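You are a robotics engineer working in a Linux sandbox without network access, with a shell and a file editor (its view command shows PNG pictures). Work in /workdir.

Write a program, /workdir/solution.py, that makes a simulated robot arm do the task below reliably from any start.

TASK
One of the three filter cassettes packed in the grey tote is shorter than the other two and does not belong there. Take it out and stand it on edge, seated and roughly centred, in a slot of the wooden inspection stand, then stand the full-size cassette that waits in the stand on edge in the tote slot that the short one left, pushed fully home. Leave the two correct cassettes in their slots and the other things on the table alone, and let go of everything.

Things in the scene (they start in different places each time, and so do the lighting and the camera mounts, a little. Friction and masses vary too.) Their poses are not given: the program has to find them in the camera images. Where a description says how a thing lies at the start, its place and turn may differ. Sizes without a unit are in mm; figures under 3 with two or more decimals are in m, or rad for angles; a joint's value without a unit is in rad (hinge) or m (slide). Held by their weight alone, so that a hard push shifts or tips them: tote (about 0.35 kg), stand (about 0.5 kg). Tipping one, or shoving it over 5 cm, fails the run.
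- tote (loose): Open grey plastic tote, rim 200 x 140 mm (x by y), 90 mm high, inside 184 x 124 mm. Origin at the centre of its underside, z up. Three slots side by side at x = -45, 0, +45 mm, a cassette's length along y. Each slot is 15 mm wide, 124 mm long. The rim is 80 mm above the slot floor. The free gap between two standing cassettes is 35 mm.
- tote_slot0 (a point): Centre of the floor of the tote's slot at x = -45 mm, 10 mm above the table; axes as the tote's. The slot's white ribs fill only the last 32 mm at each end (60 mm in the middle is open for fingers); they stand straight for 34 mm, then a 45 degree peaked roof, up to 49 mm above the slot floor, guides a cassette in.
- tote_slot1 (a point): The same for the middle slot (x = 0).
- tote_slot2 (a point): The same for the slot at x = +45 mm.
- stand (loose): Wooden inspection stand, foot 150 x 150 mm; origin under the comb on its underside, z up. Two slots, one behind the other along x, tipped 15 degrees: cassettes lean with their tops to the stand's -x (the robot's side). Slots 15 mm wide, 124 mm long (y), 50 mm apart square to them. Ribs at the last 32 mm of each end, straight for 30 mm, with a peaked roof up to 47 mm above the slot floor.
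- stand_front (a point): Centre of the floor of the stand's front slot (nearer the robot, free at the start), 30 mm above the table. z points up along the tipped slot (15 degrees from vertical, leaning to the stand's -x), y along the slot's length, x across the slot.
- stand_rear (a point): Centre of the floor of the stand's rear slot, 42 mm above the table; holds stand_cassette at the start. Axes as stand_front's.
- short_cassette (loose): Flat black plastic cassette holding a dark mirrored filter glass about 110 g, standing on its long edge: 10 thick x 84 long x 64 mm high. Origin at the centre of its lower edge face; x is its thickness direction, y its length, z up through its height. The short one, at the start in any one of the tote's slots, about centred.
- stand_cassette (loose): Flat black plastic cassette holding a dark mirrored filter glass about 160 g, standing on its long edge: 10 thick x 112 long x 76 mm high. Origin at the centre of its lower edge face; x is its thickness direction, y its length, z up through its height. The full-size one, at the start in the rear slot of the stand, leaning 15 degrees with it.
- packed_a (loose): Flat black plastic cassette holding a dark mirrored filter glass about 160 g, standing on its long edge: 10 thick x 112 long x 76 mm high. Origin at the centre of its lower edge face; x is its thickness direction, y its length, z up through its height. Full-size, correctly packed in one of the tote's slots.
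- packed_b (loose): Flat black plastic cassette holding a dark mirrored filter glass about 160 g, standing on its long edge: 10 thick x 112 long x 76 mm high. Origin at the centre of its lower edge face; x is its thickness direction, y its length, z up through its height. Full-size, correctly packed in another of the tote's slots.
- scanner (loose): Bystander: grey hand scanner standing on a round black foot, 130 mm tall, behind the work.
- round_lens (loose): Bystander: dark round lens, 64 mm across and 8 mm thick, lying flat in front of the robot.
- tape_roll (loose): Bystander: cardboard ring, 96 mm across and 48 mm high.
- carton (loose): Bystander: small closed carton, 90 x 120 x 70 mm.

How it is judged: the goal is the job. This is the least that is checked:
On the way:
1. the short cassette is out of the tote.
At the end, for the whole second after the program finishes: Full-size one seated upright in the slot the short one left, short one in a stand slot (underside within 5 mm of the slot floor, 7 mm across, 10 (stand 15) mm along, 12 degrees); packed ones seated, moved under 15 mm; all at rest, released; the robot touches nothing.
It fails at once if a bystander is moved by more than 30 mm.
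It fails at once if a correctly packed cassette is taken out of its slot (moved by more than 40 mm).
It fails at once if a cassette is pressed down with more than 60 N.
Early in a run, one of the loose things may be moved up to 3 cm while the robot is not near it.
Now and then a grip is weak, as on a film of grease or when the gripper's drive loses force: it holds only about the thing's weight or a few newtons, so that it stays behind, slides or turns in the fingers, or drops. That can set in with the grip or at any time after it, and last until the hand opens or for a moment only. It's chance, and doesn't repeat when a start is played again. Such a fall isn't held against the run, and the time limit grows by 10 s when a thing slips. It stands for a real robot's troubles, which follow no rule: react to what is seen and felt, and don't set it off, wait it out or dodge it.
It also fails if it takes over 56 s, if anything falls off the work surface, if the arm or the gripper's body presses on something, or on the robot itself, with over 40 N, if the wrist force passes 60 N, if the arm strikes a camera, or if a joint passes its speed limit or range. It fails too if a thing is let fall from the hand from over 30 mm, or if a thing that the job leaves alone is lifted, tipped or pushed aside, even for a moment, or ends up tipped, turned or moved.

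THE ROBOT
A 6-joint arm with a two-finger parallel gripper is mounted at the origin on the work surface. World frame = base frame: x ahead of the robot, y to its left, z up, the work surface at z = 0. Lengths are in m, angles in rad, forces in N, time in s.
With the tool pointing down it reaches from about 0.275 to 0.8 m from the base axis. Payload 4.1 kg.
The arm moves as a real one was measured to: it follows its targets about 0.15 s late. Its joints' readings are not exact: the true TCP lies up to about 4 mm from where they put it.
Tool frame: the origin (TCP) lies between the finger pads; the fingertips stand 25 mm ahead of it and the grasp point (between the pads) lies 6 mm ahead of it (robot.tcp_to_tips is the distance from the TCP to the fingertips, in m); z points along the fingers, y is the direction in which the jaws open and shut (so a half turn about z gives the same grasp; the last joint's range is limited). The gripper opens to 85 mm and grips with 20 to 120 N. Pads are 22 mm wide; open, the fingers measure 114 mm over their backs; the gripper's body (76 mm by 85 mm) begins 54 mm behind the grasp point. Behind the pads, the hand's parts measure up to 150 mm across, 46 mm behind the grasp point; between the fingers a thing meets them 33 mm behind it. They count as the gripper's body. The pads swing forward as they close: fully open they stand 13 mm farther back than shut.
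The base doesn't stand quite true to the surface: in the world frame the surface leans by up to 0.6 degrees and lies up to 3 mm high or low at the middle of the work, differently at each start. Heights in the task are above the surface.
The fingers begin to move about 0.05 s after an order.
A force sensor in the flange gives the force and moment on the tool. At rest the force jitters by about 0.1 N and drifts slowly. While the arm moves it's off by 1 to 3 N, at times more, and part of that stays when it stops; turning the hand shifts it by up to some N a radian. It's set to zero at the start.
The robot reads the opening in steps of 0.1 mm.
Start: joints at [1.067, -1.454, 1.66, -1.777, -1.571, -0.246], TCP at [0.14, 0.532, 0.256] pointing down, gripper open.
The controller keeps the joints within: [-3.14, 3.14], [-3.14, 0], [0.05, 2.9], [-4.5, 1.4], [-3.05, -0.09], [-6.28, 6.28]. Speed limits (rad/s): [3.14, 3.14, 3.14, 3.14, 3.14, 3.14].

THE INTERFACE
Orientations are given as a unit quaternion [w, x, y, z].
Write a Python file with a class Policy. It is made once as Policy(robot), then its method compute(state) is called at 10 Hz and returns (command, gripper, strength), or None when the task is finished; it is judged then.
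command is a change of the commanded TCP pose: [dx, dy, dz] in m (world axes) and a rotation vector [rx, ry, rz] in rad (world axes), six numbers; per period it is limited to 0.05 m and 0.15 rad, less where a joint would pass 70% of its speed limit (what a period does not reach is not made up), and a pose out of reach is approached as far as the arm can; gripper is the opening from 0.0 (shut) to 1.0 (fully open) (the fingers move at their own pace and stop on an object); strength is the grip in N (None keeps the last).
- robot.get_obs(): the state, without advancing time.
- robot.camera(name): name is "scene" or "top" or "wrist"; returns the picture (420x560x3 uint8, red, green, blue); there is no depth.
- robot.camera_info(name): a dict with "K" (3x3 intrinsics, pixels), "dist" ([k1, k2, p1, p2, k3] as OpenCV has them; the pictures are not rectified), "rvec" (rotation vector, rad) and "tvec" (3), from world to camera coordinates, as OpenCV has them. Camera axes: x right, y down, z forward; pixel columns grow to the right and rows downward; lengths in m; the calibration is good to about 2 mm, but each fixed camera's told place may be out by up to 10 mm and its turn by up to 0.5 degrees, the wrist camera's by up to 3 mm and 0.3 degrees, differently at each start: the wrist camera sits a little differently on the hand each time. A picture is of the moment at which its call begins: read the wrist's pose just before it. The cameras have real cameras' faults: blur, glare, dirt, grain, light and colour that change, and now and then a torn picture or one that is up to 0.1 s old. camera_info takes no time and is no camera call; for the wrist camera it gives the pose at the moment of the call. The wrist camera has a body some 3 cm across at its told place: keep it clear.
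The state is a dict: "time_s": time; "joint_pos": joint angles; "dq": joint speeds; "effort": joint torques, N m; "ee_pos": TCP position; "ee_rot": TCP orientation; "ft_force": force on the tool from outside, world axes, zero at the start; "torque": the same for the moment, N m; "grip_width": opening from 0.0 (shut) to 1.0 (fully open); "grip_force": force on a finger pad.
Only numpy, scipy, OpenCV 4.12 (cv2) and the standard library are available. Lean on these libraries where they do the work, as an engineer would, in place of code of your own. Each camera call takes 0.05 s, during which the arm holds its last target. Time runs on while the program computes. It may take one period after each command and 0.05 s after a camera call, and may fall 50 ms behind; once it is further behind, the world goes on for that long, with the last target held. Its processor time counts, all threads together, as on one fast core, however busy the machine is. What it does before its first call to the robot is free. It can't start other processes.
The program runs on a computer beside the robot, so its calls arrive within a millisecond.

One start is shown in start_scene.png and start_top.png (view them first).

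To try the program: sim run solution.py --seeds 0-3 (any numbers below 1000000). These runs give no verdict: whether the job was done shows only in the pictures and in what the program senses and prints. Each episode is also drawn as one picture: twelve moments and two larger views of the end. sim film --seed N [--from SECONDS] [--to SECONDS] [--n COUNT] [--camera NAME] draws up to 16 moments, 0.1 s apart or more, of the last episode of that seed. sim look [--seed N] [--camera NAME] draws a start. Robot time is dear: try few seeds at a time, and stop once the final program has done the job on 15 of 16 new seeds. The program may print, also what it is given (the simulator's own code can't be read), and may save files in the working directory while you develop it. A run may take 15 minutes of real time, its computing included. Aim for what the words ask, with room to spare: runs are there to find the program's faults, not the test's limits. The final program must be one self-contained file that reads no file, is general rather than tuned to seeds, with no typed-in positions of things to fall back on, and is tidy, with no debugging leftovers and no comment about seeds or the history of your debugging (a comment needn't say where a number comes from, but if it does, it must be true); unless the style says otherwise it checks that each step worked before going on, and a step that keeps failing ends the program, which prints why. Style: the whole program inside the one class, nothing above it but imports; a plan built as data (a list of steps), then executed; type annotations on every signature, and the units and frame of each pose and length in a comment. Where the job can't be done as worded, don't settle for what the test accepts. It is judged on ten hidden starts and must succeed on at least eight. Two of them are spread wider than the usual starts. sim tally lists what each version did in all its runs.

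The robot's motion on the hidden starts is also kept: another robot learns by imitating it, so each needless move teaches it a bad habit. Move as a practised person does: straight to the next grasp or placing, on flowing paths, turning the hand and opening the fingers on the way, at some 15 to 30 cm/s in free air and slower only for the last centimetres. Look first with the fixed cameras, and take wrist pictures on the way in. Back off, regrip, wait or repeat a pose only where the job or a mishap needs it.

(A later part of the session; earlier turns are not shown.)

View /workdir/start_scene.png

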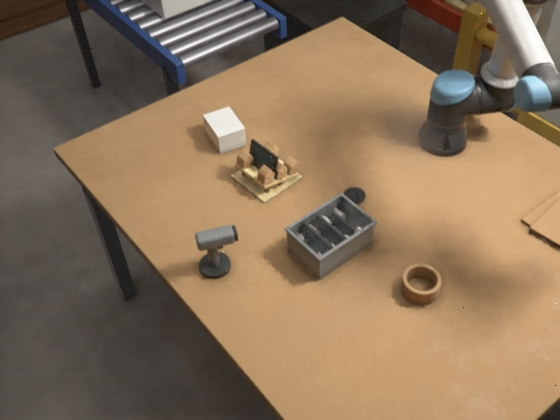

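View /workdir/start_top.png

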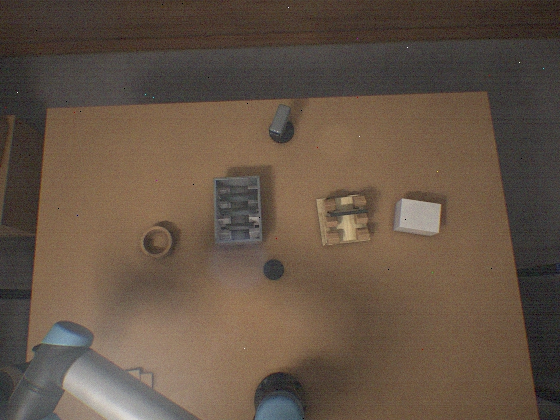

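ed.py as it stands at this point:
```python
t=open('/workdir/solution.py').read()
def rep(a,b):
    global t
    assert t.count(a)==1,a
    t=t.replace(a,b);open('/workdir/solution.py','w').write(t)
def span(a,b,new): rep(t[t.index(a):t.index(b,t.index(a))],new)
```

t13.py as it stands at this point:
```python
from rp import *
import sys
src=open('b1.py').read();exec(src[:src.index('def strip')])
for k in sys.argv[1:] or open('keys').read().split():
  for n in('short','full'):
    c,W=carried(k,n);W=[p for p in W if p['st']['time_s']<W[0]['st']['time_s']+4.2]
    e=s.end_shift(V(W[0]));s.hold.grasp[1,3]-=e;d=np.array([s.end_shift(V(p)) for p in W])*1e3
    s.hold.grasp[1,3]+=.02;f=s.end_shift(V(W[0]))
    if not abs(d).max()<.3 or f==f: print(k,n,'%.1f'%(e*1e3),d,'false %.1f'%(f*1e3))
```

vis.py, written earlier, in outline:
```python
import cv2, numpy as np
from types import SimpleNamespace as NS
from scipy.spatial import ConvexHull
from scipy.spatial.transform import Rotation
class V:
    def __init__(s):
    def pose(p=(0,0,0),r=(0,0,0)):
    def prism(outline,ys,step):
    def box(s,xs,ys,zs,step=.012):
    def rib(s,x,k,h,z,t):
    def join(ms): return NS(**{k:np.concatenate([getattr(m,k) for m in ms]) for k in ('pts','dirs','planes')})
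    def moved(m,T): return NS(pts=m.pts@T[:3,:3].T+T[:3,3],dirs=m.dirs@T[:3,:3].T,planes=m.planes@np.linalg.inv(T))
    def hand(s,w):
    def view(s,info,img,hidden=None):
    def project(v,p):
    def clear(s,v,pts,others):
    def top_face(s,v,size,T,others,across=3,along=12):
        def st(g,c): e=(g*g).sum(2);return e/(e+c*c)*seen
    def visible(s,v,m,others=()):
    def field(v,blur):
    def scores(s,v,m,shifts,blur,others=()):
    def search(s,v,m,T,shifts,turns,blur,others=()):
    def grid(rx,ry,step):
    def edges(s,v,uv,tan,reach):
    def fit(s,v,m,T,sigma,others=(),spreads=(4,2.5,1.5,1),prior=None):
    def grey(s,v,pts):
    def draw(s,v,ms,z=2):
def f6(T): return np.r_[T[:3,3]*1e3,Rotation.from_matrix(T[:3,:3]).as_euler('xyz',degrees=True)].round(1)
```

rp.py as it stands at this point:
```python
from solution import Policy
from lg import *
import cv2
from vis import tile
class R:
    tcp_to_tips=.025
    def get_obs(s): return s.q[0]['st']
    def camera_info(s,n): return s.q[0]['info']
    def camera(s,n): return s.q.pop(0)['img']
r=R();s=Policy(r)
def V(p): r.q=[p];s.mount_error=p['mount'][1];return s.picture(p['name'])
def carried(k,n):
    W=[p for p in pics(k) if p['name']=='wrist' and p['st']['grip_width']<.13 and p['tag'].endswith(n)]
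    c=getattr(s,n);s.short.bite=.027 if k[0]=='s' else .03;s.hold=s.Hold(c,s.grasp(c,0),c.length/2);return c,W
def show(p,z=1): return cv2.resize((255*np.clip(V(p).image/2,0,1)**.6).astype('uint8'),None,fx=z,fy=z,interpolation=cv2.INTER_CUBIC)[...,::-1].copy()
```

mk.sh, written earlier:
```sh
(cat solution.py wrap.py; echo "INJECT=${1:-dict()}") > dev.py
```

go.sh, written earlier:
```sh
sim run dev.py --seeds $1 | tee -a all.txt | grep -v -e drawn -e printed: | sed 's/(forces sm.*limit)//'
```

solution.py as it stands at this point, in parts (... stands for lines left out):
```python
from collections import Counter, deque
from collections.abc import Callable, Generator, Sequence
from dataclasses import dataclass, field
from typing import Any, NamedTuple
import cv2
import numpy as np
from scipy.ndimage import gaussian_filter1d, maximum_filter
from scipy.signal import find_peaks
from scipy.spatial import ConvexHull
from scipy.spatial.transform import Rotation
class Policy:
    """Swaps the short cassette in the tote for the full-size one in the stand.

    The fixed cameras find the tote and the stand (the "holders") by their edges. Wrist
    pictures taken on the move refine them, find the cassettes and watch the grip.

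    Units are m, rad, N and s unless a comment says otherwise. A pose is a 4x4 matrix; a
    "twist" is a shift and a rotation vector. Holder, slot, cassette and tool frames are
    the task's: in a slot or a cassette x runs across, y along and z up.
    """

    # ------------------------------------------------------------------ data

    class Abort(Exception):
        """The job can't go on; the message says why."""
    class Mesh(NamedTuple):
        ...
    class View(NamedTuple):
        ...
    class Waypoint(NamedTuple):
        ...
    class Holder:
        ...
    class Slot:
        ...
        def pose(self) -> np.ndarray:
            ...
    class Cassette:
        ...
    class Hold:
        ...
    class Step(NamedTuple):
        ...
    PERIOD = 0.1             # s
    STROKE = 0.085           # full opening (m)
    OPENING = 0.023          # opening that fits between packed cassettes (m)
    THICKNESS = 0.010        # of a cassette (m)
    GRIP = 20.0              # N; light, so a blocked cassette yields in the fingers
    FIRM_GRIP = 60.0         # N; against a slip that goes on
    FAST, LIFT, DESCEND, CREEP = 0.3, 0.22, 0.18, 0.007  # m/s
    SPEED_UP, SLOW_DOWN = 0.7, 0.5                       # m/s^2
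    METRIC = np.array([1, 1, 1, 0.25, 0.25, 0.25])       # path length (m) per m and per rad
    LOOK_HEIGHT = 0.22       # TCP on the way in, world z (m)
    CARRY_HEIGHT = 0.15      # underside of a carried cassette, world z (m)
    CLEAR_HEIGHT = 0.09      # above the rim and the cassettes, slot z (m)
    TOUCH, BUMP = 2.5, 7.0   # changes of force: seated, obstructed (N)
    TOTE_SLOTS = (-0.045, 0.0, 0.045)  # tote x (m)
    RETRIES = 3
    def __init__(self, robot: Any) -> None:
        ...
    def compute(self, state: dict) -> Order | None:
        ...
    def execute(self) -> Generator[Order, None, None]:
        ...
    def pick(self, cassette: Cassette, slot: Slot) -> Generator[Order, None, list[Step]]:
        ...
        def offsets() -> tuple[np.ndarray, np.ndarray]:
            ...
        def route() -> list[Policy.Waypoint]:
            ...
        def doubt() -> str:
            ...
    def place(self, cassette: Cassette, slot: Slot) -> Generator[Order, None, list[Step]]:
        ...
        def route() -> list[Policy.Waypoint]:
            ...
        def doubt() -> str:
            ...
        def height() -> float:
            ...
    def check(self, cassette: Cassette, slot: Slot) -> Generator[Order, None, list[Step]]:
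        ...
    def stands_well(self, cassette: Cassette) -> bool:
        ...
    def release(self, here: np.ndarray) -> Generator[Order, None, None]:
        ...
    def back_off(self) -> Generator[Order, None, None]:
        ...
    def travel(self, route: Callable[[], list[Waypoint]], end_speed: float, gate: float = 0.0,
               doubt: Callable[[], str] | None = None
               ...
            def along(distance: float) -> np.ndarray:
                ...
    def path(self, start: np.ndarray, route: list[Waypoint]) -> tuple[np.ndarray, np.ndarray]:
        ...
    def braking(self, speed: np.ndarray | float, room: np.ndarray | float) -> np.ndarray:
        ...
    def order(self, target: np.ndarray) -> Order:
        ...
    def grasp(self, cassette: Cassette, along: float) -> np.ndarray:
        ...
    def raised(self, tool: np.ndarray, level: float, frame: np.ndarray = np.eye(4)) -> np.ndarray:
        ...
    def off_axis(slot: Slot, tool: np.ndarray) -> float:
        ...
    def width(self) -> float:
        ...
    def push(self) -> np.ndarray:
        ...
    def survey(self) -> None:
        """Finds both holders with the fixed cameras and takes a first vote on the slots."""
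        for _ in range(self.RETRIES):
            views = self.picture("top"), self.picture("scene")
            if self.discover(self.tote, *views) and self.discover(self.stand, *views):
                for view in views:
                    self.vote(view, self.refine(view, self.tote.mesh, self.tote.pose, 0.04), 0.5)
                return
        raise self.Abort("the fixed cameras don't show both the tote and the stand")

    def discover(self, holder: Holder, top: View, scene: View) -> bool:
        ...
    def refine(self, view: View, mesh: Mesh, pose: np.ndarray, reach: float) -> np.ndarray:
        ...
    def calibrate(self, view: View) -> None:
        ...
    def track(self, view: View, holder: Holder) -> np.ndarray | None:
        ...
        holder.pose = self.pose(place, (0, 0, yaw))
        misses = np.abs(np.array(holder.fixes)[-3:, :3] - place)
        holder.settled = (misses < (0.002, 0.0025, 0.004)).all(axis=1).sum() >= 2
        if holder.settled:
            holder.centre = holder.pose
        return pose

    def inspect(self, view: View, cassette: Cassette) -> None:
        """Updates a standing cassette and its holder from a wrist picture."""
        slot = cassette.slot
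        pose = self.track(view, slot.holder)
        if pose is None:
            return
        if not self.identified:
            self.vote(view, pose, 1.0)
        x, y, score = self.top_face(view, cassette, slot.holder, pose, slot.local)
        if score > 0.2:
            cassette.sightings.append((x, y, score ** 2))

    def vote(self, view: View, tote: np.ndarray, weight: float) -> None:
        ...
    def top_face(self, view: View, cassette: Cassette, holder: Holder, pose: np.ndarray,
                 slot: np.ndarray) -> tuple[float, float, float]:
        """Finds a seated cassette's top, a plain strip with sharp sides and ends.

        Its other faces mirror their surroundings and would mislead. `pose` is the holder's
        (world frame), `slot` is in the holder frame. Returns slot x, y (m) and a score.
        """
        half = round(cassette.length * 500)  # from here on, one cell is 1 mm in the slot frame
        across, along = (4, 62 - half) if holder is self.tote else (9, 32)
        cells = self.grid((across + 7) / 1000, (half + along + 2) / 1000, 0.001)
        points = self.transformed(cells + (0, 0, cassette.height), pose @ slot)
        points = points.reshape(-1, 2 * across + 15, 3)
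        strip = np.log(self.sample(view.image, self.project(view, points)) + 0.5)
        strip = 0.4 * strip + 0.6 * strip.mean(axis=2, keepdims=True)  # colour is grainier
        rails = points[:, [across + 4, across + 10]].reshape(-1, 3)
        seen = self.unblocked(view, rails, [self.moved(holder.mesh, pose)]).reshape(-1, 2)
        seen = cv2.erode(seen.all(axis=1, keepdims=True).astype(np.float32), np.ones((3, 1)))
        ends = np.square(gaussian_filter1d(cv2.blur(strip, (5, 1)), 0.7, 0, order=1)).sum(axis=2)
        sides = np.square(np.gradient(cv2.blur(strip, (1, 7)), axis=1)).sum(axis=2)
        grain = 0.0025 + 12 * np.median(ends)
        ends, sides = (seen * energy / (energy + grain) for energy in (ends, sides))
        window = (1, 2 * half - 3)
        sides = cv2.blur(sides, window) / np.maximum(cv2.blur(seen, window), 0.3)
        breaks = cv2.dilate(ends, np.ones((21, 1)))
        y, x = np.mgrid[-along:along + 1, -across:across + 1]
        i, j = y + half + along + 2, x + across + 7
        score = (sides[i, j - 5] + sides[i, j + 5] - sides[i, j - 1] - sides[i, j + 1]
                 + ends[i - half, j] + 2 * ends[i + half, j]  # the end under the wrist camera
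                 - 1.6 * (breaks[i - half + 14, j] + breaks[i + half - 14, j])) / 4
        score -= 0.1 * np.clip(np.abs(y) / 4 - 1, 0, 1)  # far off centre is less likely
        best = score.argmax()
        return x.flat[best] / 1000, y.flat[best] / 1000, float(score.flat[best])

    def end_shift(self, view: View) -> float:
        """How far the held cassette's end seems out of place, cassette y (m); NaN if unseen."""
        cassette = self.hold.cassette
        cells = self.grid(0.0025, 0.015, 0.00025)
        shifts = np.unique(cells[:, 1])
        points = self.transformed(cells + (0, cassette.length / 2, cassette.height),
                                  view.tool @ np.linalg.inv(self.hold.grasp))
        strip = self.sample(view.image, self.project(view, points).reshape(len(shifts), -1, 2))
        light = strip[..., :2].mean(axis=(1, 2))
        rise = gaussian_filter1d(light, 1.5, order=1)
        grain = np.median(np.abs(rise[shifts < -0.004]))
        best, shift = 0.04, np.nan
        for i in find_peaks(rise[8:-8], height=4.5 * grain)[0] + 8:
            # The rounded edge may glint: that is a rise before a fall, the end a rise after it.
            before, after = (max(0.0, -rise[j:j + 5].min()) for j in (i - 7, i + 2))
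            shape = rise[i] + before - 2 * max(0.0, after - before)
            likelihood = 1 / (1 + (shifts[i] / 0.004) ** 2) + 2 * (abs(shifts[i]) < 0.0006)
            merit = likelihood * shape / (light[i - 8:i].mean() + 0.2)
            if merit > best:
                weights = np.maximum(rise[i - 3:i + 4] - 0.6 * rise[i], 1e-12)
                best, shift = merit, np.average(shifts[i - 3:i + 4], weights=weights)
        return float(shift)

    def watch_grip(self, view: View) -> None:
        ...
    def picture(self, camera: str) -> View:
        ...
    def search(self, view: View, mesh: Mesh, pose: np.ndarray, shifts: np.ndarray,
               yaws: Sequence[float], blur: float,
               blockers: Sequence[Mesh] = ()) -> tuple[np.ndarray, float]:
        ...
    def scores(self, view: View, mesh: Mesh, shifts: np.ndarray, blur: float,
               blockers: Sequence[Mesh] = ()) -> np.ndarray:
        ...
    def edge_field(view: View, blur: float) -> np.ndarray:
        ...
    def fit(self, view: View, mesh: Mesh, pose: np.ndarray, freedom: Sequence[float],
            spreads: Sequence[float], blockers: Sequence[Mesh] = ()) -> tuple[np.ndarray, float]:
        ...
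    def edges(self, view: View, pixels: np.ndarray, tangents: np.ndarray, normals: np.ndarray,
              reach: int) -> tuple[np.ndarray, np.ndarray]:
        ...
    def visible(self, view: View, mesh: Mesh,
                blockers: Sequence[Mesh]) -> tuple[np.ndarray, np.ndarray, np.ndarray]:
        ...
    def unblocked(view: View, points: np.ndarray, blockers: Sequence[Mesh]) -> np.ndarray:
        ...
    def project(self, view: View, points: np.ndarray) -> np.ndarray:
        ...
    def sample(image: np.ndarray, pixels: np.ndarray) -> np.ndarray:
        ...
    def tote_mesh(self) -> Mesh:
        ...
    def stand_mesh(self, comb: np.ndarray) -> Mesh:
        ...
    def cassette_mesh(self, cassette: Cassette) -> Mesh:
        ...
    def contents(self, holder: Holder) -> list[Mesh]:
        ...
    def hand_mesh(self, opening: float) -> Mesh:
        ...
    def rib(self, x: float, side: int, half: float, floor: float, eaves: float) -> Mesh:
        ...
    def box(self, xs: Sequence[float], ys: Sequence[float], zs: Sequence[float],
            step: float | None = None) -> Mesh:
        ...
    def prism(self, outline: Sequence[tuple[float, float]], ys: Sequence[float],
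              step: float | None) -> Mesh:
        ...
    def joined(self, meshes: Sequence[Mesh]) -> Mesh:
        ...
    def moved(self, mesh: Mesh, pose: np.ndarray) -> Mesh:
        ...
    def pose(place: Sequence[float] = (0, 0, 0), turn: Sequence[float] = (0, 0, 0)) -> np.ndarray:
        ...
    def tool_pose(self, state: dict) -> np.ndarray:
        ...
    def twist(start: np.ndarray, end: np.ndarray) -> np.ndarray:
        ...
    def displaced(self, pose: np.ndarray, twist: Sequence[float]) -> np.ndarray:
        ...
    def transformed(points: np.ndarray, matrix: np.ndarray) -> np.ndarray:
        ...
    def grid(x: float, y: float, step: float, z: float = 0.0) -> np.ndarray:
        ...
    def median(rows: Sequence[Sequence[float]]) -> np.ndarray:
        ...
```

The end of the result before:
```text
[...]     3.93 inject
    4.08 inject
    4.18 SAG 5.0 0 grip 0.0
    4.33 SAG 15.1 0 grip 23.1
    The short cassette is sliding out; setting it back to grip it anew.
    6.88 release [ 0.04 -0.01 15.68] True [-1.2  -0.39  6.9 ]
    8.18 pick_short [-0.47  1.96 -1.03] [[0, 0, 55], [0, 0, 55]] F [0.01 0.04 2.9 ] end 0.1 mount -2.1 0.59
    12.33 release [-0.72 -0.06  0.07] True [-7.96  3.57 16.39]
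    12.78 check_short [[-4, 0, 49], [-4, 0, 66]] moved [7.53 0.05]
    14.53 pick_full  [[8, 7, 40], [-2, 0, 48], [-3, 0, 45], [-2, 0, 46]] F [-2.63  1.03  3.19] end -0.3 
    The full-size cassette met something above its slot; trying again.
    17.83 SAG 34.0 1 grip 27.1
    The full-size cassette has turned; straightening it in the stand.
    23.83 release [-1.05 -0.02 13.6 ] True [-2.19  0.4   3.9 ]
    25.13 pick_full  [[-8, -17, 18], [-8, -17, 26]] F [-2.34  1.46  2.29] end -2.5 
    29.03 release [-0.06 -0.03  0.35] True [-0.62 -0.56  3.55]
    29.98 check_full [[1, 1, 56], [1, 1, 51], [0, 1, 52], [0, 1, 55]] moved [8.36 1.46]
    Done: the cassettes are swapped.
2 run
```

```bash
cd /workdir; python3 - <<'E'
from ed import *
rep("        grain = np.median(np.abs(rise[shifts < -0.004]))\n","        plain = rise[shifts < -0.004]\n        grain = np.median(np.abs(plain - np.median(plain)))\n")
rep("        best = score.argmax()\n","        score[x > 4] = -1  # it can't lean uphill in the stand\n        best = score.argmax()\n")
E
python3 t13.py | awk '{n=gsub(/nan/,"nan"); if(n!=1 || $NF!="nan")print}'; awk 'length>100' solution.py; sed -n 85,400p solution.py
```

```text
s78657 full 2.3 [0.   0.   0.   0.07 0.07 0.09 0.09 0.09 0.1  0.05  nan  nan  nan  nan  nan] false nan
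s77136 short 0.0 [-0.01  0.03 -0.03  0.07  0.05 -0.04 -0.01  0.05  0.07  0.02  0.08  0.05  0.05 -0.04] false 3.6
        parts += [self.rib(x, side, 0.0175, 0.0, 0.03) for x in (-0.05, 0, 0.05) for side in (-1, 1)]
        return self.prism([(xs[0], zs[0]), (xs[1], zs[0]), (xs[1], zs[1]), (xs[0], zs[1])], ys, step)
        sure: float = 0.0    # as much of that as two pictures in a row have shown (m)
        sliding: int = 0     # pictures in a row that show it on its way out
        askew: int = 0       # pictures in a row that sliding alone can't explain

    class Step(NamedTuple):
        action: Callable  # a generator of orders; returns the repair steps, if any
        cassette: Any
        slot: Any

    Order = tuple[np.ndarray, float, float]  # twist (world axes), opening (0..1), grip (N)

    PERIOD = 0.1             # s
    STROKE = 0.085           # full opening (m)
    OPENING = 0.023          # opening that fits between packed cassettes (m)
    THICKNESS = 0.010        # of a cassette (m)
    GRIP = 20.0              # N; light, so a blocked cassette yields in the fingers
    FIRM_GRIP = 60.0         # N; against a slip that goes on
    FAST, LIFT, DESCEND, CREEP = 0.3, 0.22, 0.18, 0.007  # m/s
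    SPEED_UP, SLOW_DOWN = 0.7, 0.5                       # m/s^2
    METRIC = np.array([1, 1, 1, 0.25, 0.25, 0.25])       # path length (m) per m and per rad
    LOOK_HEIGHT = 0.22       # TCP on the way in, world z (m)
    CARRY_HEIGHT = 0.15      # underside of a carried cassette, world z (m)
    CLEAR_HEIGHT = 0.09      # above the rim and the cassettes, slot z (m)
    TOUCH, BUMP = 2.5, 7.0   # changes of force: seated, obstructed (N)
    TOTE_SLOTS = (-0.045, 0.0, 0.045)  # tote x (m)
    RETRIES = 3

    def __init__(self, robot: Any) -> None:
        cv2.setNumThreads(1)
        self.robot = robot
        comb = self.pose((0, 0, 0.036), (0, -np.radians(15), 0))  # stand frame
        self.tote = self.Holder("tote", self.tote_mesh())
        self.stand = self.Holder("stand", self.stand_mesh(comb))
        self.tote_slots = [self.pose((x, 0, 0.010)) for x in self.TOTE_SLOTS]  # tote frame
        self.votes = np.zeros(3)  # evidence that each tote slot holds the short cassette
        self.identified = False   # the vote is closed
        self.odd_slot = self.Slot(self.tote, self.tote_slots[0], 0.0)  # follows the vote
        self.front = self.Slot(self.stand, comb @ self.pose((-0.025, 0, 0)), -0.001)
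        self.rear = self.Slot(self.stand, comb @ self.pose((0.025, 0, 0)), -0.001)
        self.short = self.Cassette("short cassette", 0.084, 0.064, 0.027, self.odd_slot)
        self.full = self.Cassette("full-size cassette", 0.112, 0.076, 0.034, self.rear)
        self.plan = [
            self.Step(self.pick, self.short, self.odd_slot),
            self.Step(self.place, self.short, self.front),
            self.Step(self.check, self.short, self.front),
            self.Step(self.pick, self.full, self.rear),
            self.Step(self.place, self.full, self.odd_slot),
            self.Step(self.check, self.full, self.odd_slot),
        ]
        self.state: dict = {}
        self.target = np.eye(4)        # commanded tool pose, world frame
        self.speed = 0.0               # commanded speed along the path (m/s)
        self.opening = self.OPENING    # m
        self.grip = self.GRIP          # N
        self.forces = deque(maxlen=8)  # latest wrist forces, world axes (N)
        self.hold = None
        self.felt_floor = False        # the last placing ended on the slot's floor
        self.mount_error = 0.0         # of the wrist camera's told place, tool y (m)
        self.mount_support = 0.0       # how well that was measured (0..1)
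        self.orders = self.execute()

    def compute(self, state: dict) -> Order | None:
        self.state = state
        self.forces.append(state["ft_force"])
        try:
            return next(self.orders, None)
        except self.Abort as reason:
            print(f"Stopped: {reason}.")
            return None

    # ------------------------------------------------------------------ steps

    def execute(self) -> Generator[Order, None, None]:
        """Works through the plan, putting the repairs of a failed step at its front."""
        self.target = self.tool_pose(self.state)
        self.survey()
        failures = Counter()
        while self.plan:
            step = self.plan.pop(0)
            repairs = yield from step.action(step.cassette, step.slot)
            failures[step] += bool(repairs)
            if failures[step] > self.RETRIES:
                raise self.Abort(f"'{step.action.__name__}' of the {step.cassette.name} "
                                 f"at the {step.slot.holder.name} keeps failing")
            self.plan[:0] = repairs
        print("Done: the cassettes are swapped.")

    def pick(self, cassette: Cassette, slot: Slot) -> Generator[Order, None, list[Step]]:
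        """Reaches for a standing cassette, looking on the way, and grips its faces."""
        start = self.target
        away = (np.linalg.inv(slot.pose) @ start)[:3, 3]  # the TCP, slot frame (m)
        cassette.slot = slot
        cassette.sightings.clear()

        def offsets() -> tuple[np.ndarray, np.ndarray]:
            """The gripped cassette's pose (slot frame) and the tool's (cassette frame)."""
            x, y = self.median(cassette.sightings) if cassette.sightings else (0.0, 0.0)
            top = x - np.clip(x / 2, -0.0025, 0.0025)  # eased off the ribs, slot x (m)
            lean = 1.2 * (x - np.clip(x, -0.003, 0.003)) / cassette.height  # beyond its play (rad)
            between_ribs = np.clip(y, -0.015, 0.015)  # where the fingers fit, slot y (m)
            return (self.pose((top - lean * cassette.height, y, 0), (0, lean, 0)),
                    self.grasp(cassette, between_ribs - y))

        def route() -> list[Policy.Waypoint]:
            seat, grasp = offsets()
            goal = slot.pose @ seat @ grasp
            if np.hypot(*away[:2]) > 0.1:
                via = [self.Waypoint(self.raised(goal, self.LOOK_HEIGHT), 0.07, self.FAST)]
            elif abs(away[0]) > 0.004 or abs(away[1]) > 0.016:
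                level = self.CLEAR_HEIGHT + self.robot.tcp_to_tips + 0.02  # slot z (m)
                via = [self.Waypoint(self.raised(p, level, slot.pose), 0.022, self.DESCEND)
                       for p in (start, goal)]
            else:
                via = []
            return via + [self.Waypoint(goal, 0.0, self.DESCEND)]

        def doubt() -> str:
            if not slot.holder.settled:
                return f"the wrist camera can't locate the {slot.holder.name}"
            if not self.identified and np.diff(np.sort(self.votes))[-1] < 0.6:
                return "the short cassette can't be told from the others"
            if len(cassette.sightings) < 2:
                return f"the {cassette.name} is not seen standing in its slot"
            return ""

        gate = self.CLEAR_HEIGHT - cassette.height + cassette.bite  # above the grasp, slot z (m)
        for tick, (order, left) in enumerate(self.travel(route, 0.0, gate, doubt), 1):
            self.identified = self.identified or left < gate - 0.001
            yield order
            if left < gate and np.linalg.norm(self.push()) > self.BUMP:
                print(f"The fingers met something above the {cassette.name}; looking again.")
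                yield from self.back_off()
                return [self.Step(self.pick, cassette, slot)]
            if tick % 2 or abs(self.width() - self.OPENING) > 0.001:
                continue
            near = left < 0.21 and (left > 0.02 or bool(doubt()))
            if near or self.mount_support == 0:
                view = self.picture("wrist")
                if self.mount_support < 0.52 and not self.identified:
                    self.calibrate(view)
                if near:
                    self.inspect(view, cassette)

        yield self.order(self.target)  # the arm catches up before the fingers meet the faces
        self.opening = 0.0
        for _ in range(6):
            yield self.order(self.target)
            if self.width() < self.THICKNESS + 0.001:
                break
        self.hold = self.Hold(cassette, offsets()[1])
        off_centre = self.end_shift(self.picture("wrist"))  # cassette y (m)
        if not (abs(self.width() - self.THICKNESS) < 0.003 and abs(off_centre) < 0.005):
            print(f"The {cassette.name} is not gripped as meant; looking again.")
            yield from self.release(self.target)
            yield from self.back_off()
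            return [self.Step(self.pick, cassette, slot)]
        self.hold.grasp[1, 3] -= off_centre
        return []

    def place(self, cassette: Cassette, slot: Slot) -> Generator[Order, None, list[Step]]:
        """Carries the held cassette to a slot, lowers it onto the floor and lets go."""
        hold, source, start = self.hold, cassette.slot, self.target
        again = [self.Step(self.pick, cassette, source), self.Step(self.place, cassette, slot)]
        regrip = [self.Step(self.place, cassette, source)] + again
        via_stand = [self.Step(action, cassette, self.rear) for action in (self.place, self.pick)]
        via_stand.append(self.Step(self.place, cassette, slot))
        direct = self.off_axis(slot, start) < 0.03
        self.felt_floor = False

        def route() -> list[Policy.Waypoint]:
            margin = 0.005 + min(1.5 * hold.sag, cassette.bite - 0.005)  # slot z (m)
            goal = slot.pose @ self.pose((slot.aim, 0, margin)) @ hold.grasp
            if direct:
                level = max(start[2, 3], goal[2, 3] + 0.005)  # world z (m)
                return [self.Waypoint(p, 0.003, self.DESCEND / 2)
                        for p in (self.raised(start, level), self.raised(goal, level), goal)]
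            level = self.CARRY_HEIGHT + hold.grasp[2, 3] + hold.sag  # world z (m)
            return [self.Waypoint(self.raised(start, level), 0.05, self.LIFT),
                    self.Waypoint(self.raised(goal, level), 0.045, self.FAST),
                    self.Waypoint(goal, 0.0, self.DESCEND)]

        def doubt() -> str:
            return "" if slot.holder.settled else f"the {slot.holder.name} can't be located"

        def height() -> float:
            """Of the cassette's underside if it has not slid, slot z (m)."""
            tool = np.linalg.inv(slot.pose) @ self.tool_pose(self.state)
            return tool[2, 3] - hold.grasp[2, 3]

        gate = self.CLEAR_HEIGHT - 0.005  # above the route's end, slot z (m)
        for tick, (order, left) in enumerate(self.travel(route, self.CREEP, gate, doubt), 1):
            yield order
            if self.width() < self.THICKNESS / 2:
                print(f"The {cassette.name} slipped out of the fingers.")
                tool = self.tool_pose(self.state)
                yield from self.release(self.target)
                if self.off_axis(slot, tool) < 0.08:
                    return []
                if self.off_axis(source, tool) < 0.08:
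                    return again
                raise self.Abort(f"the {cassette.name} fell outside the slots")
            if left < gate and np.linalg.norm(self.push()) > self.BUMP:
                if height() < 0.025 + hold.sag / 2:
                    break
                print(f"The {cassette.name} met something above its slot; trying again.")
                yield from self.back_off()
                return via_stand if hold.sag and slot.holder is self.tote else again[1:]
            if (tick % 2 == 0 or hold.sliding == 1) and (left > 0.004 or doubt()):
                view = self.picture("wrist")
                self.watch_grip(view)
                leaving = slot is not source and self.off_axis(source, self.target) < 0.03
                if hold.sliding > 1 and leaving:
                    print(f"The {cassette.name} is sliding out; setting it back to grip it anew.")
                    self.speed = 0.0
                    return regrip
                if hold.askew > 1 and slot.holder is self.tote and height() > 0.07:
                    print(f"The {cassette.name} has turned; straightening it in the stand.")
                    self.speed = 0.0
                    return via_stand
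                if left < 0.26:
                    self.track(view, slot.holder)

        free = np.median(self.forces, axis=0)  # force without contact, world axes (N)
        while height() > -0.005 and self.width() > self.THICKNESS / 2:
            self.felt_floor = (self.state["ft_force"] - free) @ slot.pose[:3, 2] > self.TOUCH
            if self.felt_floor:
                break
            yield self.order(self.target @ self.pose((0, 0, self.CREEP * self.PERIOD)))
        yield from self.release(self.tool_pose(self.state))
        return []

    def check(self, cassette: Cassette, slot: Slot) -> Generator[Order, None, list[Step]]:
        """Draws the open fingers out of the slot, seeing that the cassette stands in it."""
        cassette.slot = slot
        cassette.sightings.clear()
        spare = 0.0 if self.plan else 0.03  # the last step ends well clear, slot z (m)
        level = self.CLEAR_HEIGHT + self.robot.tcp_to_tips + spare
        out = self.Waypoint(self.raised(self.target, level, slot.pose), 0.0, self.LIFT)
        end_speed = self.DESCEND if self.plan else 0.0
        for tick, (order, _) in enumerate(self.travel(lambda: [out], end_speed), 1):
            yield order
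            if tick % 2:
                self.inspect(self.picture("wrist"), cassette)
        for _ in range(4):
            if self.stands_well(cassette):
                return []
            self.speed = 0.0
            yield self.order(self.target)
            self.inspect(self.picture("wrist"), cassette)
        print(f"The {cassette.name} is not seen to stand well; setting it again.")
        return [self.Step(action, cassette, slot) for action in (self.pick, self.place, self.check)]

    def stands_well(self, cassette: Cassette) -> bool:
        """Whether it is plainly seen near its slot's centre or, failing that, was felt to seat."""
        plain = [sighting for sighting in cassette.sightings if sighting[-1] > 0.3]
        return abs(self.median(plain)[1]) < 0.009 if len(plain) >= 2 else self.felt_floor

    def release(self, here: np.ndarray) -> Generator[Order, None, None]:
        """Stops at a tool pose (world frame) and opens the fingers."""
        self.hold, self.speed = None, 0.0
        self.opening, self.grip = self.OPENING, self.GRIP
        for _ in range(10):
            yield self.order(here)
            if self.width() > self.THICKNESS + 0.004:
                return
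        raise self.Abort("the fingers don't open")

    def back_off(self) -> Generator[Order, None, None]:
        """Takes the load off at once, then draws back along the fingers for a better view."""
        self.speed = 0.0
        yield self.order(self.tool_pose(self.state) @ self.pose((0, 0, -0.005)))
        back = self.Waypoint(self.target @ self.pose((0, 0, -0.04)), 0.0, self.DESCEND)
        for order, _ in self.travel(lambda: [back], 0.0):
            yield order
        for holder in (self.tote, self.stand):
            holder.fixes.clear()
            holder.settled = False

    # ------------------------------------------------------------------ motion

    def travel(self, route: Callable[[], list[Waypoint]], end_speed: float, gate: float = 0.0,
               doubt: Callable[[], str] | None = None
               ) -> Generator[tuple[Order, float], None, None]:
        """Follows a route that may change on the way; yields each order and the way left (m).

        The last `gate` (m) is entered only on course, and once `doubt` has nothing to say.
        """
        start, progress, waited, cleared = self.target, 0.0, 0, doubt is None
        while True:
            twists, limits = self.path(start, route())
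            limits[-1] = end_speed
            steps = np.linalg.norm(np.diff(twists, axis=0) * self.METRIC, axis=1) + 1e-9
            marks, index = np.r_[0, np.cumsum(steps)], np.arange(len(twists))

            def along(distance: float) -> np.ndarray:
                """Tool pose (world frame) at a distance (m) along the path."""
                return self.displaced(start, [np.interp(distance, marks, c) for c in twists.T])

            done, stop = np.interp(progress, index, marks), marks[-1]
            error = self.twist(along(done), self.target)  # left by a change of the route
            size = np.linalg.norm(error * self.METRIC) + 1e-9
            error *= max(0.0, 1 - min(0.012, 0.4 * size + 0.0007) / size)

            ahead = index >= min(int(progress) + 1, index[-1])
            limit = self.braking(limits[ahead], marks[ahead] - done).min()
            held = not cleared and (size > 0.004 or bool(doubt()))
            if held:
                stop = max(done, stop - gate)
                limit = min(limit, self.braking(0.0, stop - done))
                waited += stop - done < 0.001
                if waited > 25:
                    raise self.Abort(doubt() or "the wrist pictures keep disagreeing")
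            self.speed = min(self.speed + self.SPEED_UP * self.PERIOD, limit)
            done = min(done + self.speed * self.PERIOD, stop)
            progress, left = np.interp(done, marks, index), marks[-1] - done
            cleared = cleared or (not held and left < gate)
```

```bash
cd /workdir; python3 - <<'E'
from ed import *
rep("            self.identified = self.identified or left < gate - 0.001\n","")
rep("                    self.inspect(view, cassette)\n","""                    outside = left > gate - 0.005  # the fingers could still go to another slot
                    self.inspect(view, cassette, vote=outside and not self.identified)
""")
rep("        self.hold.grasp[1, 3] -= off_centre\n","        self.hold.grasp[1, 3] -= off_centre\n        self.identified = True\n")
rep("# the vote is closed","# the short cassette has been gripped: the vote is closed")
rep("def inspect(self, view: View, cassette: Cassette) -> None:","def inspect(self, view: View, cassette: Cassette, vote: bool = False) -> None:")
rep("        if not self.identified:\n            self.vote(","        if vote:\n            self.vote(")
rep("""                tool = self.tool_pose(self.state)
                yield from self.release(self.target)
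""","""                tool = self.tool_pose(self.state)  # world frame; the hand must go no lower
                yield from self.release(self.raised(self.target, tool[2, 3] + 0.01))
""")
rep("height() < 0.025 + hold.sag / 2","height() < 0.027")
rep("        parts += [self.rib(x, side, 0.0175, 0.0, 0.03) for x in (-0.05, 0, 0.05) for side in (-1, 1)]","        parts += [self.rib(x, side, 0.0175, 0.0, 0.03)\n                  for x in (-0.05, 0, 0.05) for side in (-1, 1)]")
rep("        return self.prism([(xs[0], zs[0]), (xs[1], zs[0]), (xs[1], zs[1]), (xs[0], zs[1])], ys, step)","        outline = [(xs[0], zs[0]), (xs[1], zs[0]), (xs[1], zs[1]), (xs[0], zs[1])]\n        return self.prism(outline, ys, step)")
rep("        start = self.target\n        away","        start = self.target  # world frame\n        away")
rep("the task's: in a slot or a cassette x runs across, y along and z up.","the task's: in a slot or a cassette x runs across, y along and z up. Tool poses (starts,\n    goals, targets) are in the world frame unless a comment says otherwise.")
E
md5sum solution.py; sh mk.sh; sh go.sh 300-303; sh go.sh 304-307
```

```text
a227ed6fa0c4973bfbaa87fca109d728  solution.py
seed 300: ran (16.82 s, 0.53 s of it while the program computed)
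  peaks : {'wrist_N': 22.54, 'joint_speed': 0.27}
    KEY s34262
    4.67 pick_short [ 1.64 -0.39 -0.92] [[-1, -3, 23], [-1, -1, 56], [-1, -1, 67], [0, -2, 76]] F [-0.97  0.74  5.56] end -0.4 mount 1.2 0.55
    8.88 release [-0.88 -0.   -1.79] True [-11.81  -2.56  17.06]
    9.32 check_short [[-7, -1, 49], [-6, 0, 44]] moved [ 5.76 -2.39]
    10.72 pick_full  [[-4, -2, 52], [-4, -3, 60], [-3, -3, 78]] F [-3.69 -0.51  4.53] end 0.3 
    14.53 release [-0.    0.01  0.52] True [-1.09  0.26  3.92]
    15.47 check_full [[0, 1, 74], [0, 0, 75], [0, 0, 73], [0, 0, 71]] moved [ 6.78 -2.55]
    Done: the cassettes are swapped.
seed 301: ran (16.92 s, 0.57 s of it while the program computed)
  peaks : {'wrist_N': 16.03, 'joint_speed': 0.34}
    KEY s46506
    4.72 pick_short [-0.4   2.3  -0.45] [[0, 1, 31], [0, 2, 76], [0, 2, 62], [0, 2, 69]] F [-1.47  0.94  6.43] end -0.2 mount -1.0 0.61
    9.07 release [-1.03  0.04 -1.63] True [-1.7   0.2   2.99]
    9.52 check_short [[-3, 0, 62], [-3, 1, 61]] moved [0.88 9.15]
    10.92 pick_full  [[-2, 1, 31], [-2, 1, 48], [-2, 1, 31]] F [-5.51 -0.95  8.84] end 0.2 
    14.62 release [ 0.21 -0.1   2.28] True [-4.13  2.2  15.43]
    15.57 check_full [[2, -1, 50], [1, 0, 50], [1, -1, 34], [2, -1, 40]] moved [0.84 6.46]
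    Done: the cassettes are swapped.
seed 302: ran (17.17 s, 0.57 s of it while the program computed)
  peaks : {'wrist_N': 14.32, 'joint_speed': 0.31}
    KEY s91988
    4.92 pick_short [-0.3   1.43 -0.41] [[2, 2, 13], [0, -1, 41], [0, -1, 56], [0, -1, 76]] F [-1.27  0.76  4.66] end 0.7 mount -0.0 0.54
    9.27 release [-0.88 -0.04 -1.56] True [-6.55 -1.13 10.71]
    9.72 check_short [[-3, 1, 33], [-3, 1, 46]] moved [-6.72  1.72]
    11.12 pick_full  [[-4, -2, 43], [-3, -2, 69], [-3, -2, 55]] F [-4.73 -0.83  6.52] end 0.3 
    14.87 release [ 0.12 -0.13  2.01] True [-1.49  1.45  9.32]
    15.82 check_full [[0, 0, 74], [-1, 0, 68], [-1, 0, 56], [0, -1, 51]] moved [-7.95 -2.19]
    Done: the cassettes are swapped.
seed 303: ran (17.37 s, 0.57 s of it while the program computed)
  peaks : {'wrist_N': 21.68, 'joint_speed': 0.25}
    KEY s59249
    4.92 pick_short [-0.49  1.36 -0.93] [[0, -1, 17], [-1, 4, 24], [0, 3, 34], [0, 2, 101]] F [-0.57  0.45  2.19] end -0.2 mount 1.2 0.61
    9.47 release [-0.79 -0.   -2.68] True [-9.86 -2.49 16.66]
    9.93 check_short [[-6, 1, 59], [-5, 1, 69]] moved [-6.57  2.31]
    11.32 pick_full  [[-3, -2, 60], [-3, -3, 56], [-2, -2, 45]] F [-5.34 -1.16  7.11] end -0.5 
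    15.07 release [-0.07  0.01  2.16] True [-1.06  0.96  5.17]
    16.02 check_full [[0, 1, 64], [0, 1, 69], [0, 0, 67], [0, 1, 62]] moved [-3.2  -0.58]
    Done: the cassettes are swapped.
4 run
seed 304: ran (16.07 s, 0.62 s of it while the program computed)
  peaks : {'wrist_N': 28.79, 'joint_speed': 0.27}
    KEY s19177
    3.87 pick_short [-0.4   1.65 -0.32] [[-1, 13, 20], [0, 0, 57], [0, 0, 83], [0, 0, 96]] F [-1.37 -0.28  5.12] end -0.6 mount -1.9 0.56
    8.22 release [-0.64 -0.06 -1.39] True [-9.81  7.04 21.11]
    8.67 check_short [[-5, 0, 41], [-5, 0, 65]] moved [ 4.02 -9.33]
    10.07 pick_full  [[-3, 0, 73], [-2, 0, 58], [-3, 1, 66]] F [-6.6   3.94 12.01] end 0.7 
    13.77 release [ 0.19 -0.04  2.04] True [-2.29 -1.7  10.57]
    14.72 check_full [[1, 1, 67], [1, 1, 71], [1, 1, 53], [0, 1, 60]] moved [ 4.8  -9.83]
    Done: the cassettes are swapped.
seed 305: ran (17.08 s, 0.63 s of it while the program computed)
  peaks : {'wrist_N': 10.92, 'joint_speed': 0.31}
    KEY s31367
    4.88 pick_short [ 1.36 -0.34 -1.1 ] [[0, 2, 17], [-1, 1, 64], [0, 1, 67]] F [-1.26  0.9   4.34] end -0.1 mount 0.5 0.61
    8.93 release [-1.09 -0.    0.37] True [-3.16 -1.29  5.36]
    9.38 check_short [[-3, 0, 38], [-3, 0, 41]] moved [  0.2 -12.7]
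    10.78 pick_full  [[-3, 2, 47], [-2, 2, 65], [-3, 1, 55]] F [-5.56 -0.92  7.28] end -1.2 
    14.78 release [ 0.06 -0.02 -0.13] True [-2.15  1.88  9.53]
    15.73 check_full [[0, 0, 62], [0, 1, 35], [-1, 0, 37], [0, 0, 33]] moved [ -0.98 -14.88]
    Done: the cassettes are swapped.
seed 306: ran (17.11 s, 0.56 s of it while the program computed)
  peaks : {'wrist_N': 14.85, 'joint_speed': 0.28}
    KEY s59626
    4.81 pick_short [-0.49 -0.39  1.65] [[0, -4, 25], [0, -4, 53], [0, -4, 52]] F [-0.64  0.36  1.45] end 1.8 mount 0.8 0.53
    9.26 release [-0.78  0.14 -1.7 ] True [-6.74 -1.13 12.46]
    9.71 check_short [[-4, 2, 35], [-4, -1, 40]] moved [-1.89 -5.24]
    11.11 pick_full  [[-3, 0, 46], [-2, -3, 36], [-2, 0, 62]] F [-4.33 -0.81  5.24] end -0.3 
    14.81 release [0.02 0.02 1.88] True [-0.49  0.57  4.45]
    15.76 check_full [[0, -3, 32], [1, 1, 44], [0, -2, 45], [0, -2, 53]] moved [ 4.87 -5.65]
    Done: the cassettes are swapped.
seed 307: ran (16.3 s, 0.55 s of it while the program computed)
  peaks : {'wrist_N': 9.54, 'joint_speed': 0.3}
    KEY s83515
    4.15 pick_short [ 1.58 -0.56 -1.66] [[-3, 14, 11], [0, 0, 60], [0, 1, 61], [0, 1, 38]] F [-0.88  0.29  5.31] end -0.8 mount 2.5 0.59
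    8.30 release [-1.07  0.08  0.36] True [-1.79  1.67  4.21]
    8.75 check_short [[4, -4, 8], [-4, 1, 17]] moved [  1.54 -12.03]
    10.15 pick_full  [[-2, 1, 55], [-2, 1, 65], [-3, 1, 10]] F [-4.59  1.77  7.06] end -0.6 
    14.00 release [-0.05 -0.04  1.09] True [-1.09 -1.26  5.2 ]
    14.95 check_full [[0, 1, 32], [0, 1, 35], [0, 1, 36], [0, 1, 33]] moved [ 1.43 -8.85]
    Done: the cassettes are swapped.
4 run
```

```bash
cd /workdir; md5sum solution.py; sim run solution.py --seeds 308-315 | tee -a all.txt | grep -v -e drawn -e printed: | sed 's/(forces sm.*limit)//'; python3 - <<'E'
import cv2,glob,numpy as np
from vis import tile
I=[]
for k in range(300,316):
    im=cv2.imread(glob.glob(f'pics/film_*_{k}.png')[-1])
    a=np.hstack([cv2.resize(im[790:1030,100:500],(400,240)),cv2.resize(im[780:985,680:1140],(540,240),interpolation=cv2.INTER_CUBIC)]);cv2.putText(a,str(k),(3,18),0,.6,(0,0,255),2);I.append(a)
tile(I,2)
E
```

View /workdir/v.png

```text
a227ed6fa0c4973bfbaa87fca109d728  solution.py
seed 308: ran (17.55 s, 0.65 s of it while the program computed)
  peaks : {'wrist_N': 11.91, 'joint_speed': 0.29}
    Done: the cassettes are swapped.
seed 309: ran (16.32 s, 0.68 s of it while the program computed)
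  peaks : {'wrist_N': 23.09, 'joint_speed': 0.26}
    Done: the cassettes are swapped.
seed 310: ran (17.16 s, 0.66 s of it while the program computed)
  peaks : {'wrist_N': 10.64, 'joint_speed': 0.23}
    Done: the cassettes are swapped.
seed 311: ran (16.12 s, 0.57 s of it while the program computed)
  peaks : {'wrist_N': 22.62, 'joint_speed': 0.27}
    Done: the cassettes are swapped.
seed 312: ran (16.52 s, 0.57 s of it while the program computed)
  peaks : {'wrist_N': 10.06, 'joint_speed': 0.29}
    Done: the cassettes are swapped.
seed 313: ran (15.57 s, 0.52 s of it while the program computed)
  peaks : {'wrist_N': 15.48, 'joint_speed': 0.24}
    Done: the cassettes are swapped.
seed 314: ran (17.85 s, 0.55 s of it while the program computed)
  peaks : {'wrist_N': 20.85, 'joint_speed': 0.37}
    Done: the cassettes are swapped.
seed 315: ran (16.22 s, 0.57 s of it while the program computed)
  peaks : {'wrist_N': 13.39, 'joint_speed': 0.25}
    Done: the cassettes are swapped.
8 run
```

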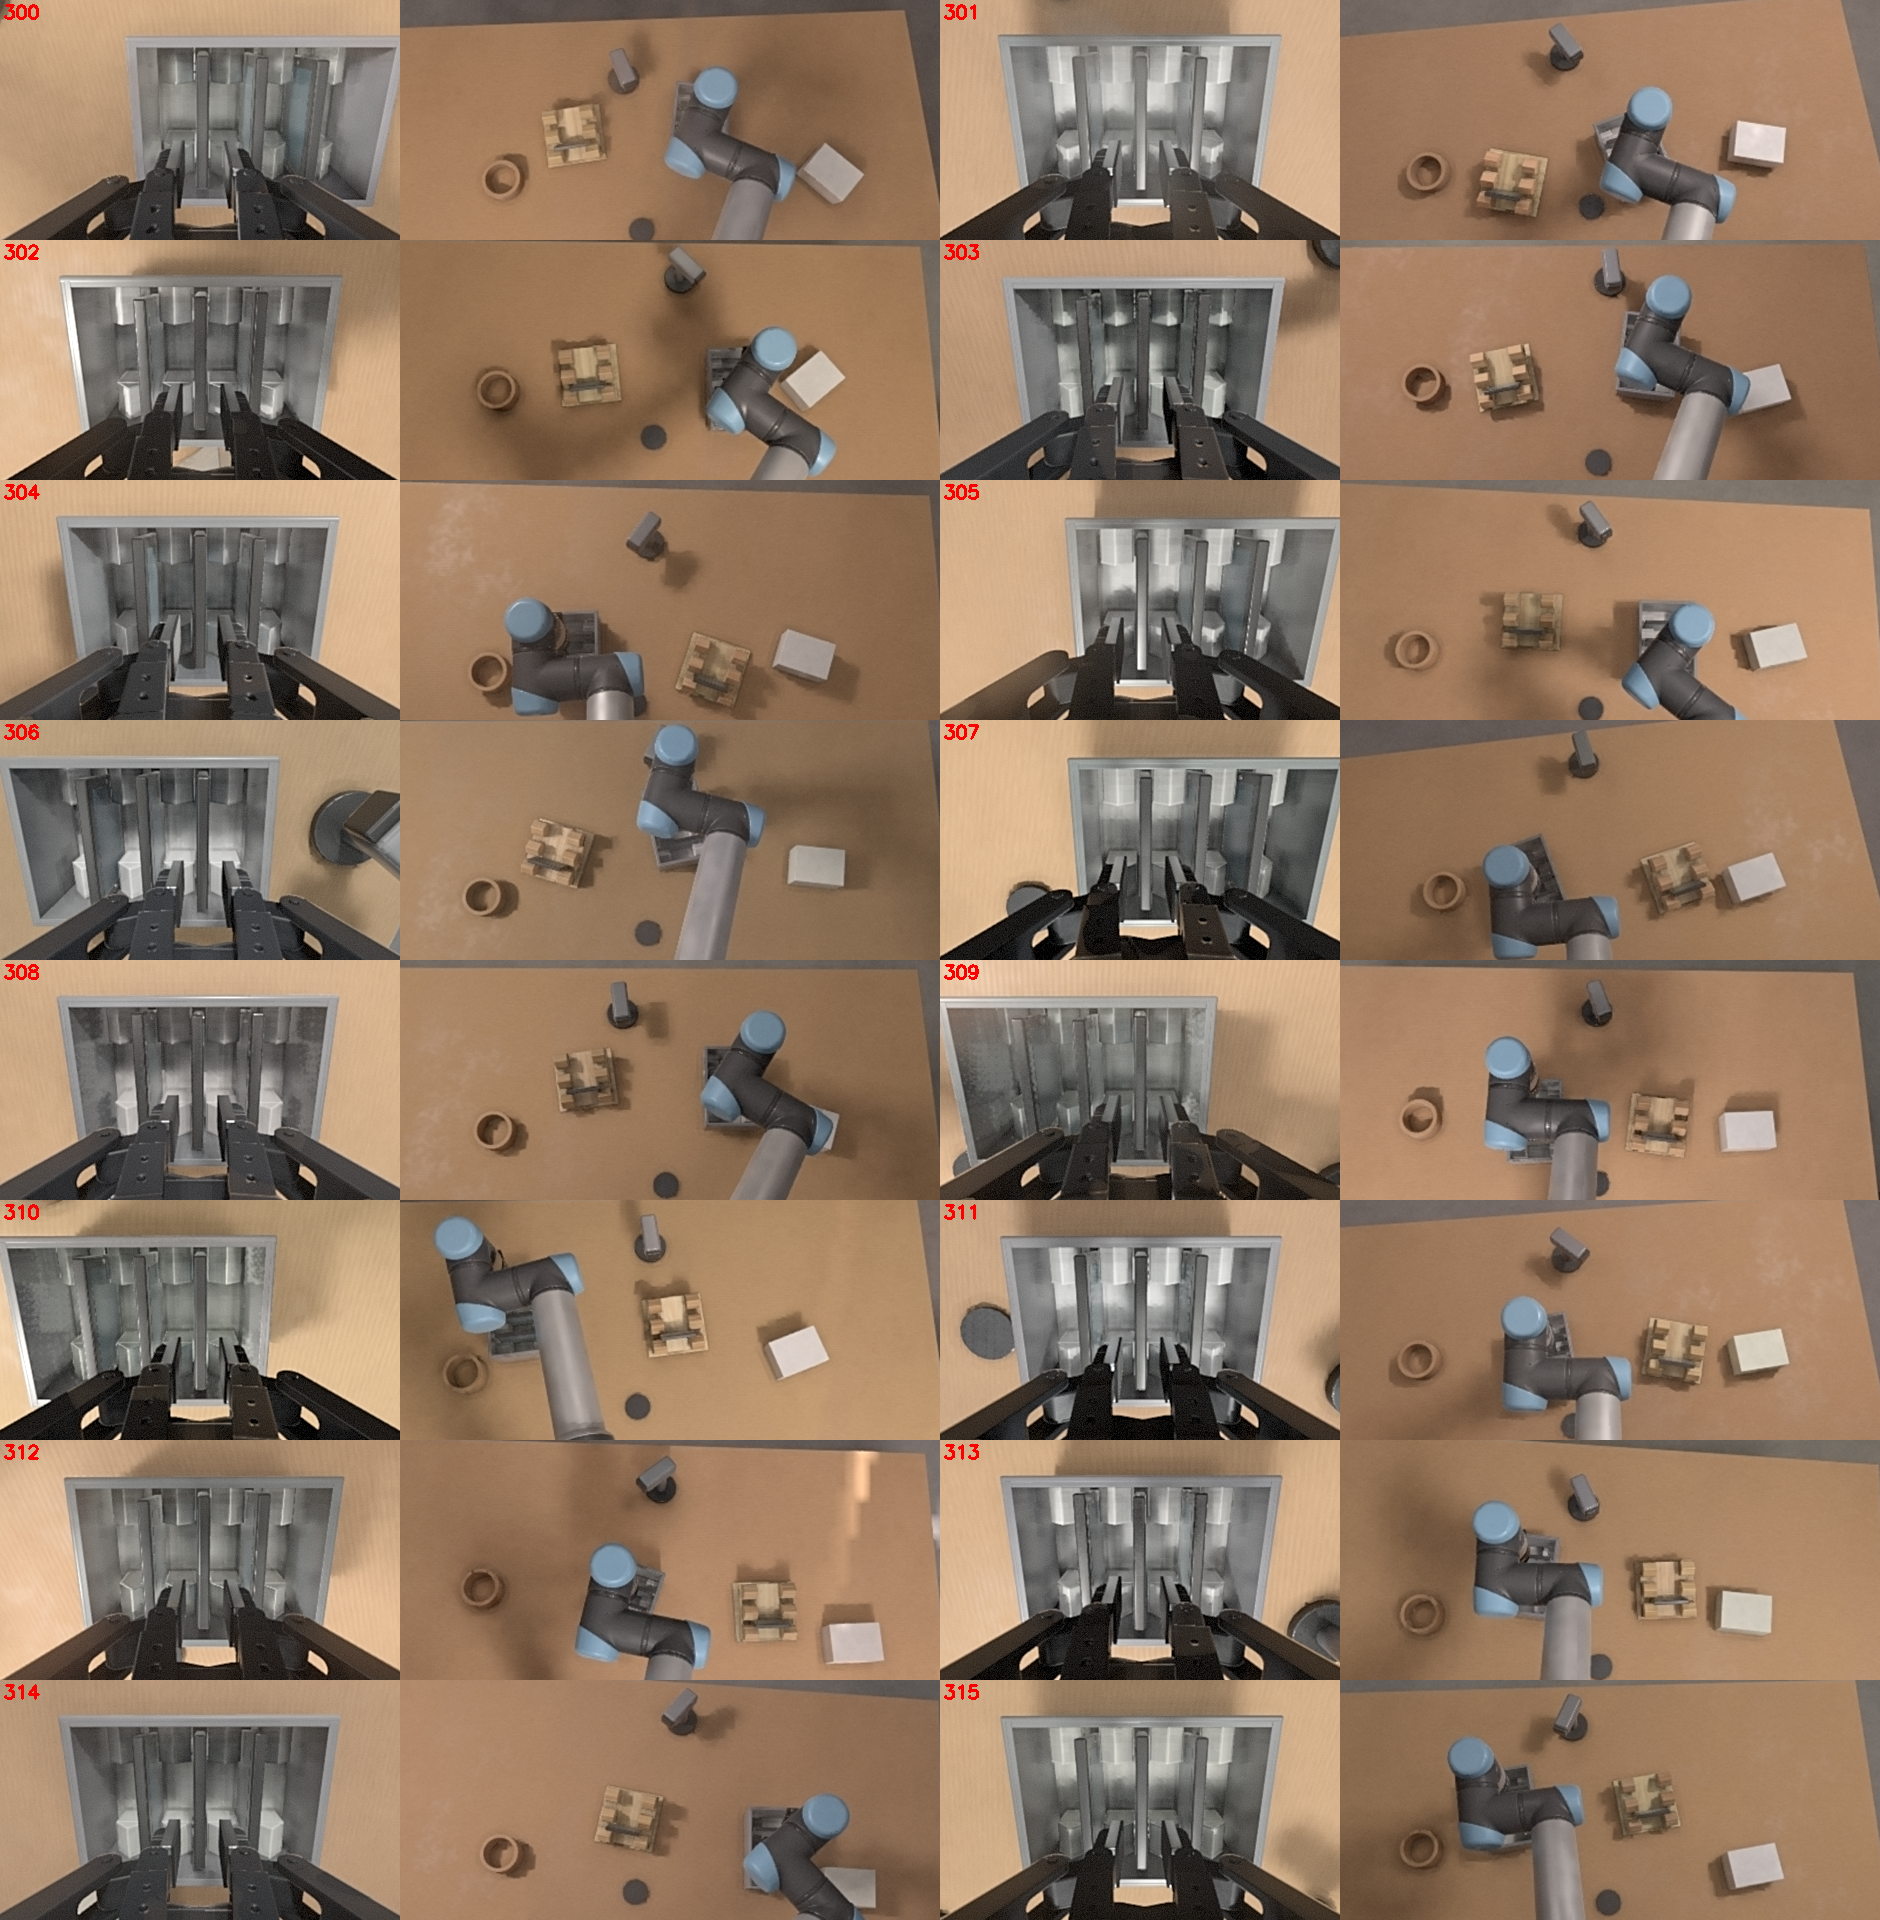

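```bash
cd /workdir; python3 - <<'E'
import ast,re,numpy as np
from scipy.spatial.transform import Rotation as Ro
src=open('solution.py').read();m=ast.parse(src)
print({type(n).__name__ for n in m.body},[f.name for f in ast.walk(m) if isinstance(f,ast.FunctionDef) and (f.returns is None or any(a.annotation is None and a.arg!='self' for a in f.args.args))],re.findall(r'seed|debug|open\(|pickle',src))
from rp import s
s.tote.pose=s.pose((.5,.2,0));s.stand.pose=s.pose((.5,-.1,0));s.tote.settled=s.stand.settled=True
for sl in(s.odd_slot,s.rear):
    s.hold=s.Hold(s.full,s.grasp(s.full,0));T=sl.pose@s.pose((0,0,.06))@s.hold.grasp;s.target=T@s.pose((0,0,.02 if sl is s.odd_slot else -.02))
    s.state=dict(ee_pos=T[:3,3],ee_rot=Ro.from_matrix(T[:3,:3]).as_quat(scalar_first=True),grip_width=0.);g=s.place(s.full,s.odd_slot);next(g);next(g);s.state['grip_width']=.3
    try: next(g)
    except StopIteration as e: print('target above hand by %.3f'%(s.target[2,3]-T[2,3]),[x.action.__name__ for x in e.value])
E
md5sum solution.py; sim tally | cut -c1-200 | tail -30
```

```text
{'ImportFrom', 'Import', 'ClassDef'} [] []
The full-size cassette slipped out of the fingers.
target above hand by 0.010 []
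The full-size cassette slipped out of the fingers.
target above hand by 0.026 ['pick', 'place']
a227ed6fa0c4973bfbaa87fca109d728  solution.py
version 1, probe0.py: 2 runs, on seeds 0-1; peak wrist force 0 N, highest fall 0 mm, largest shift of a thing to be left alone 0 mm
version 2, probe1.py: 2 runs, on seeds 0-1; peak wrist force 1 N, highest fall 0 mm, largest shift of a thing to be left alone 0 mm
version 3, dev1.py: 3 runs, on seeds 0-2; peak wrist force 33 N, highest fall 0 mm, largest shift of a thing to be left alone 0 mm
version 4, dev1.py: 8 runs, on seeds 3-10; peak wrist force 38 N, highest fall 0 mm, largest shift of a thing to be left alone 8 mm
version 5, dev.py: 4 runs, on seeds 11-14; peak wrist force 27 N, highest fall 0 mm, largest shift of a thing to be left alone 0 mm
version 6, dev.py: 3 runs, on seeds 11-13; peak wrist force 24 N, highest fall 2 mm, largest shift of a thing to be left alone 2 mm
version 7, dev.py: 6 runs, on seeds 20-25; peak wrist force 25 N, highest fall 0 mm, largest shift of a thing to be left alone 0 mm
version 8, dev.py: 8 runs, on seeds 200-207; peak wrist force 19 N, highest fall 0 mm, largest shift of a thing to be left alone 0 mm
version 9, dev.py: 2 runs, on seeds 206-207; peak wrist force 20 N, highest fall 3 mm, largest shift of a thing to be left alone 2 mm
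version 10, dev.py: 8 runs, on seeds 300-307; peak wrist force 29 N, highest fall 0 mm, largest shift of a thing to be left alone 0 mm
version 11, solution.py as it stands: 8 runs, on seeds 308-315; peak wrist force 23 N, highest fall 0 mm, largest shift of a thing to be left alone 0 mm
```

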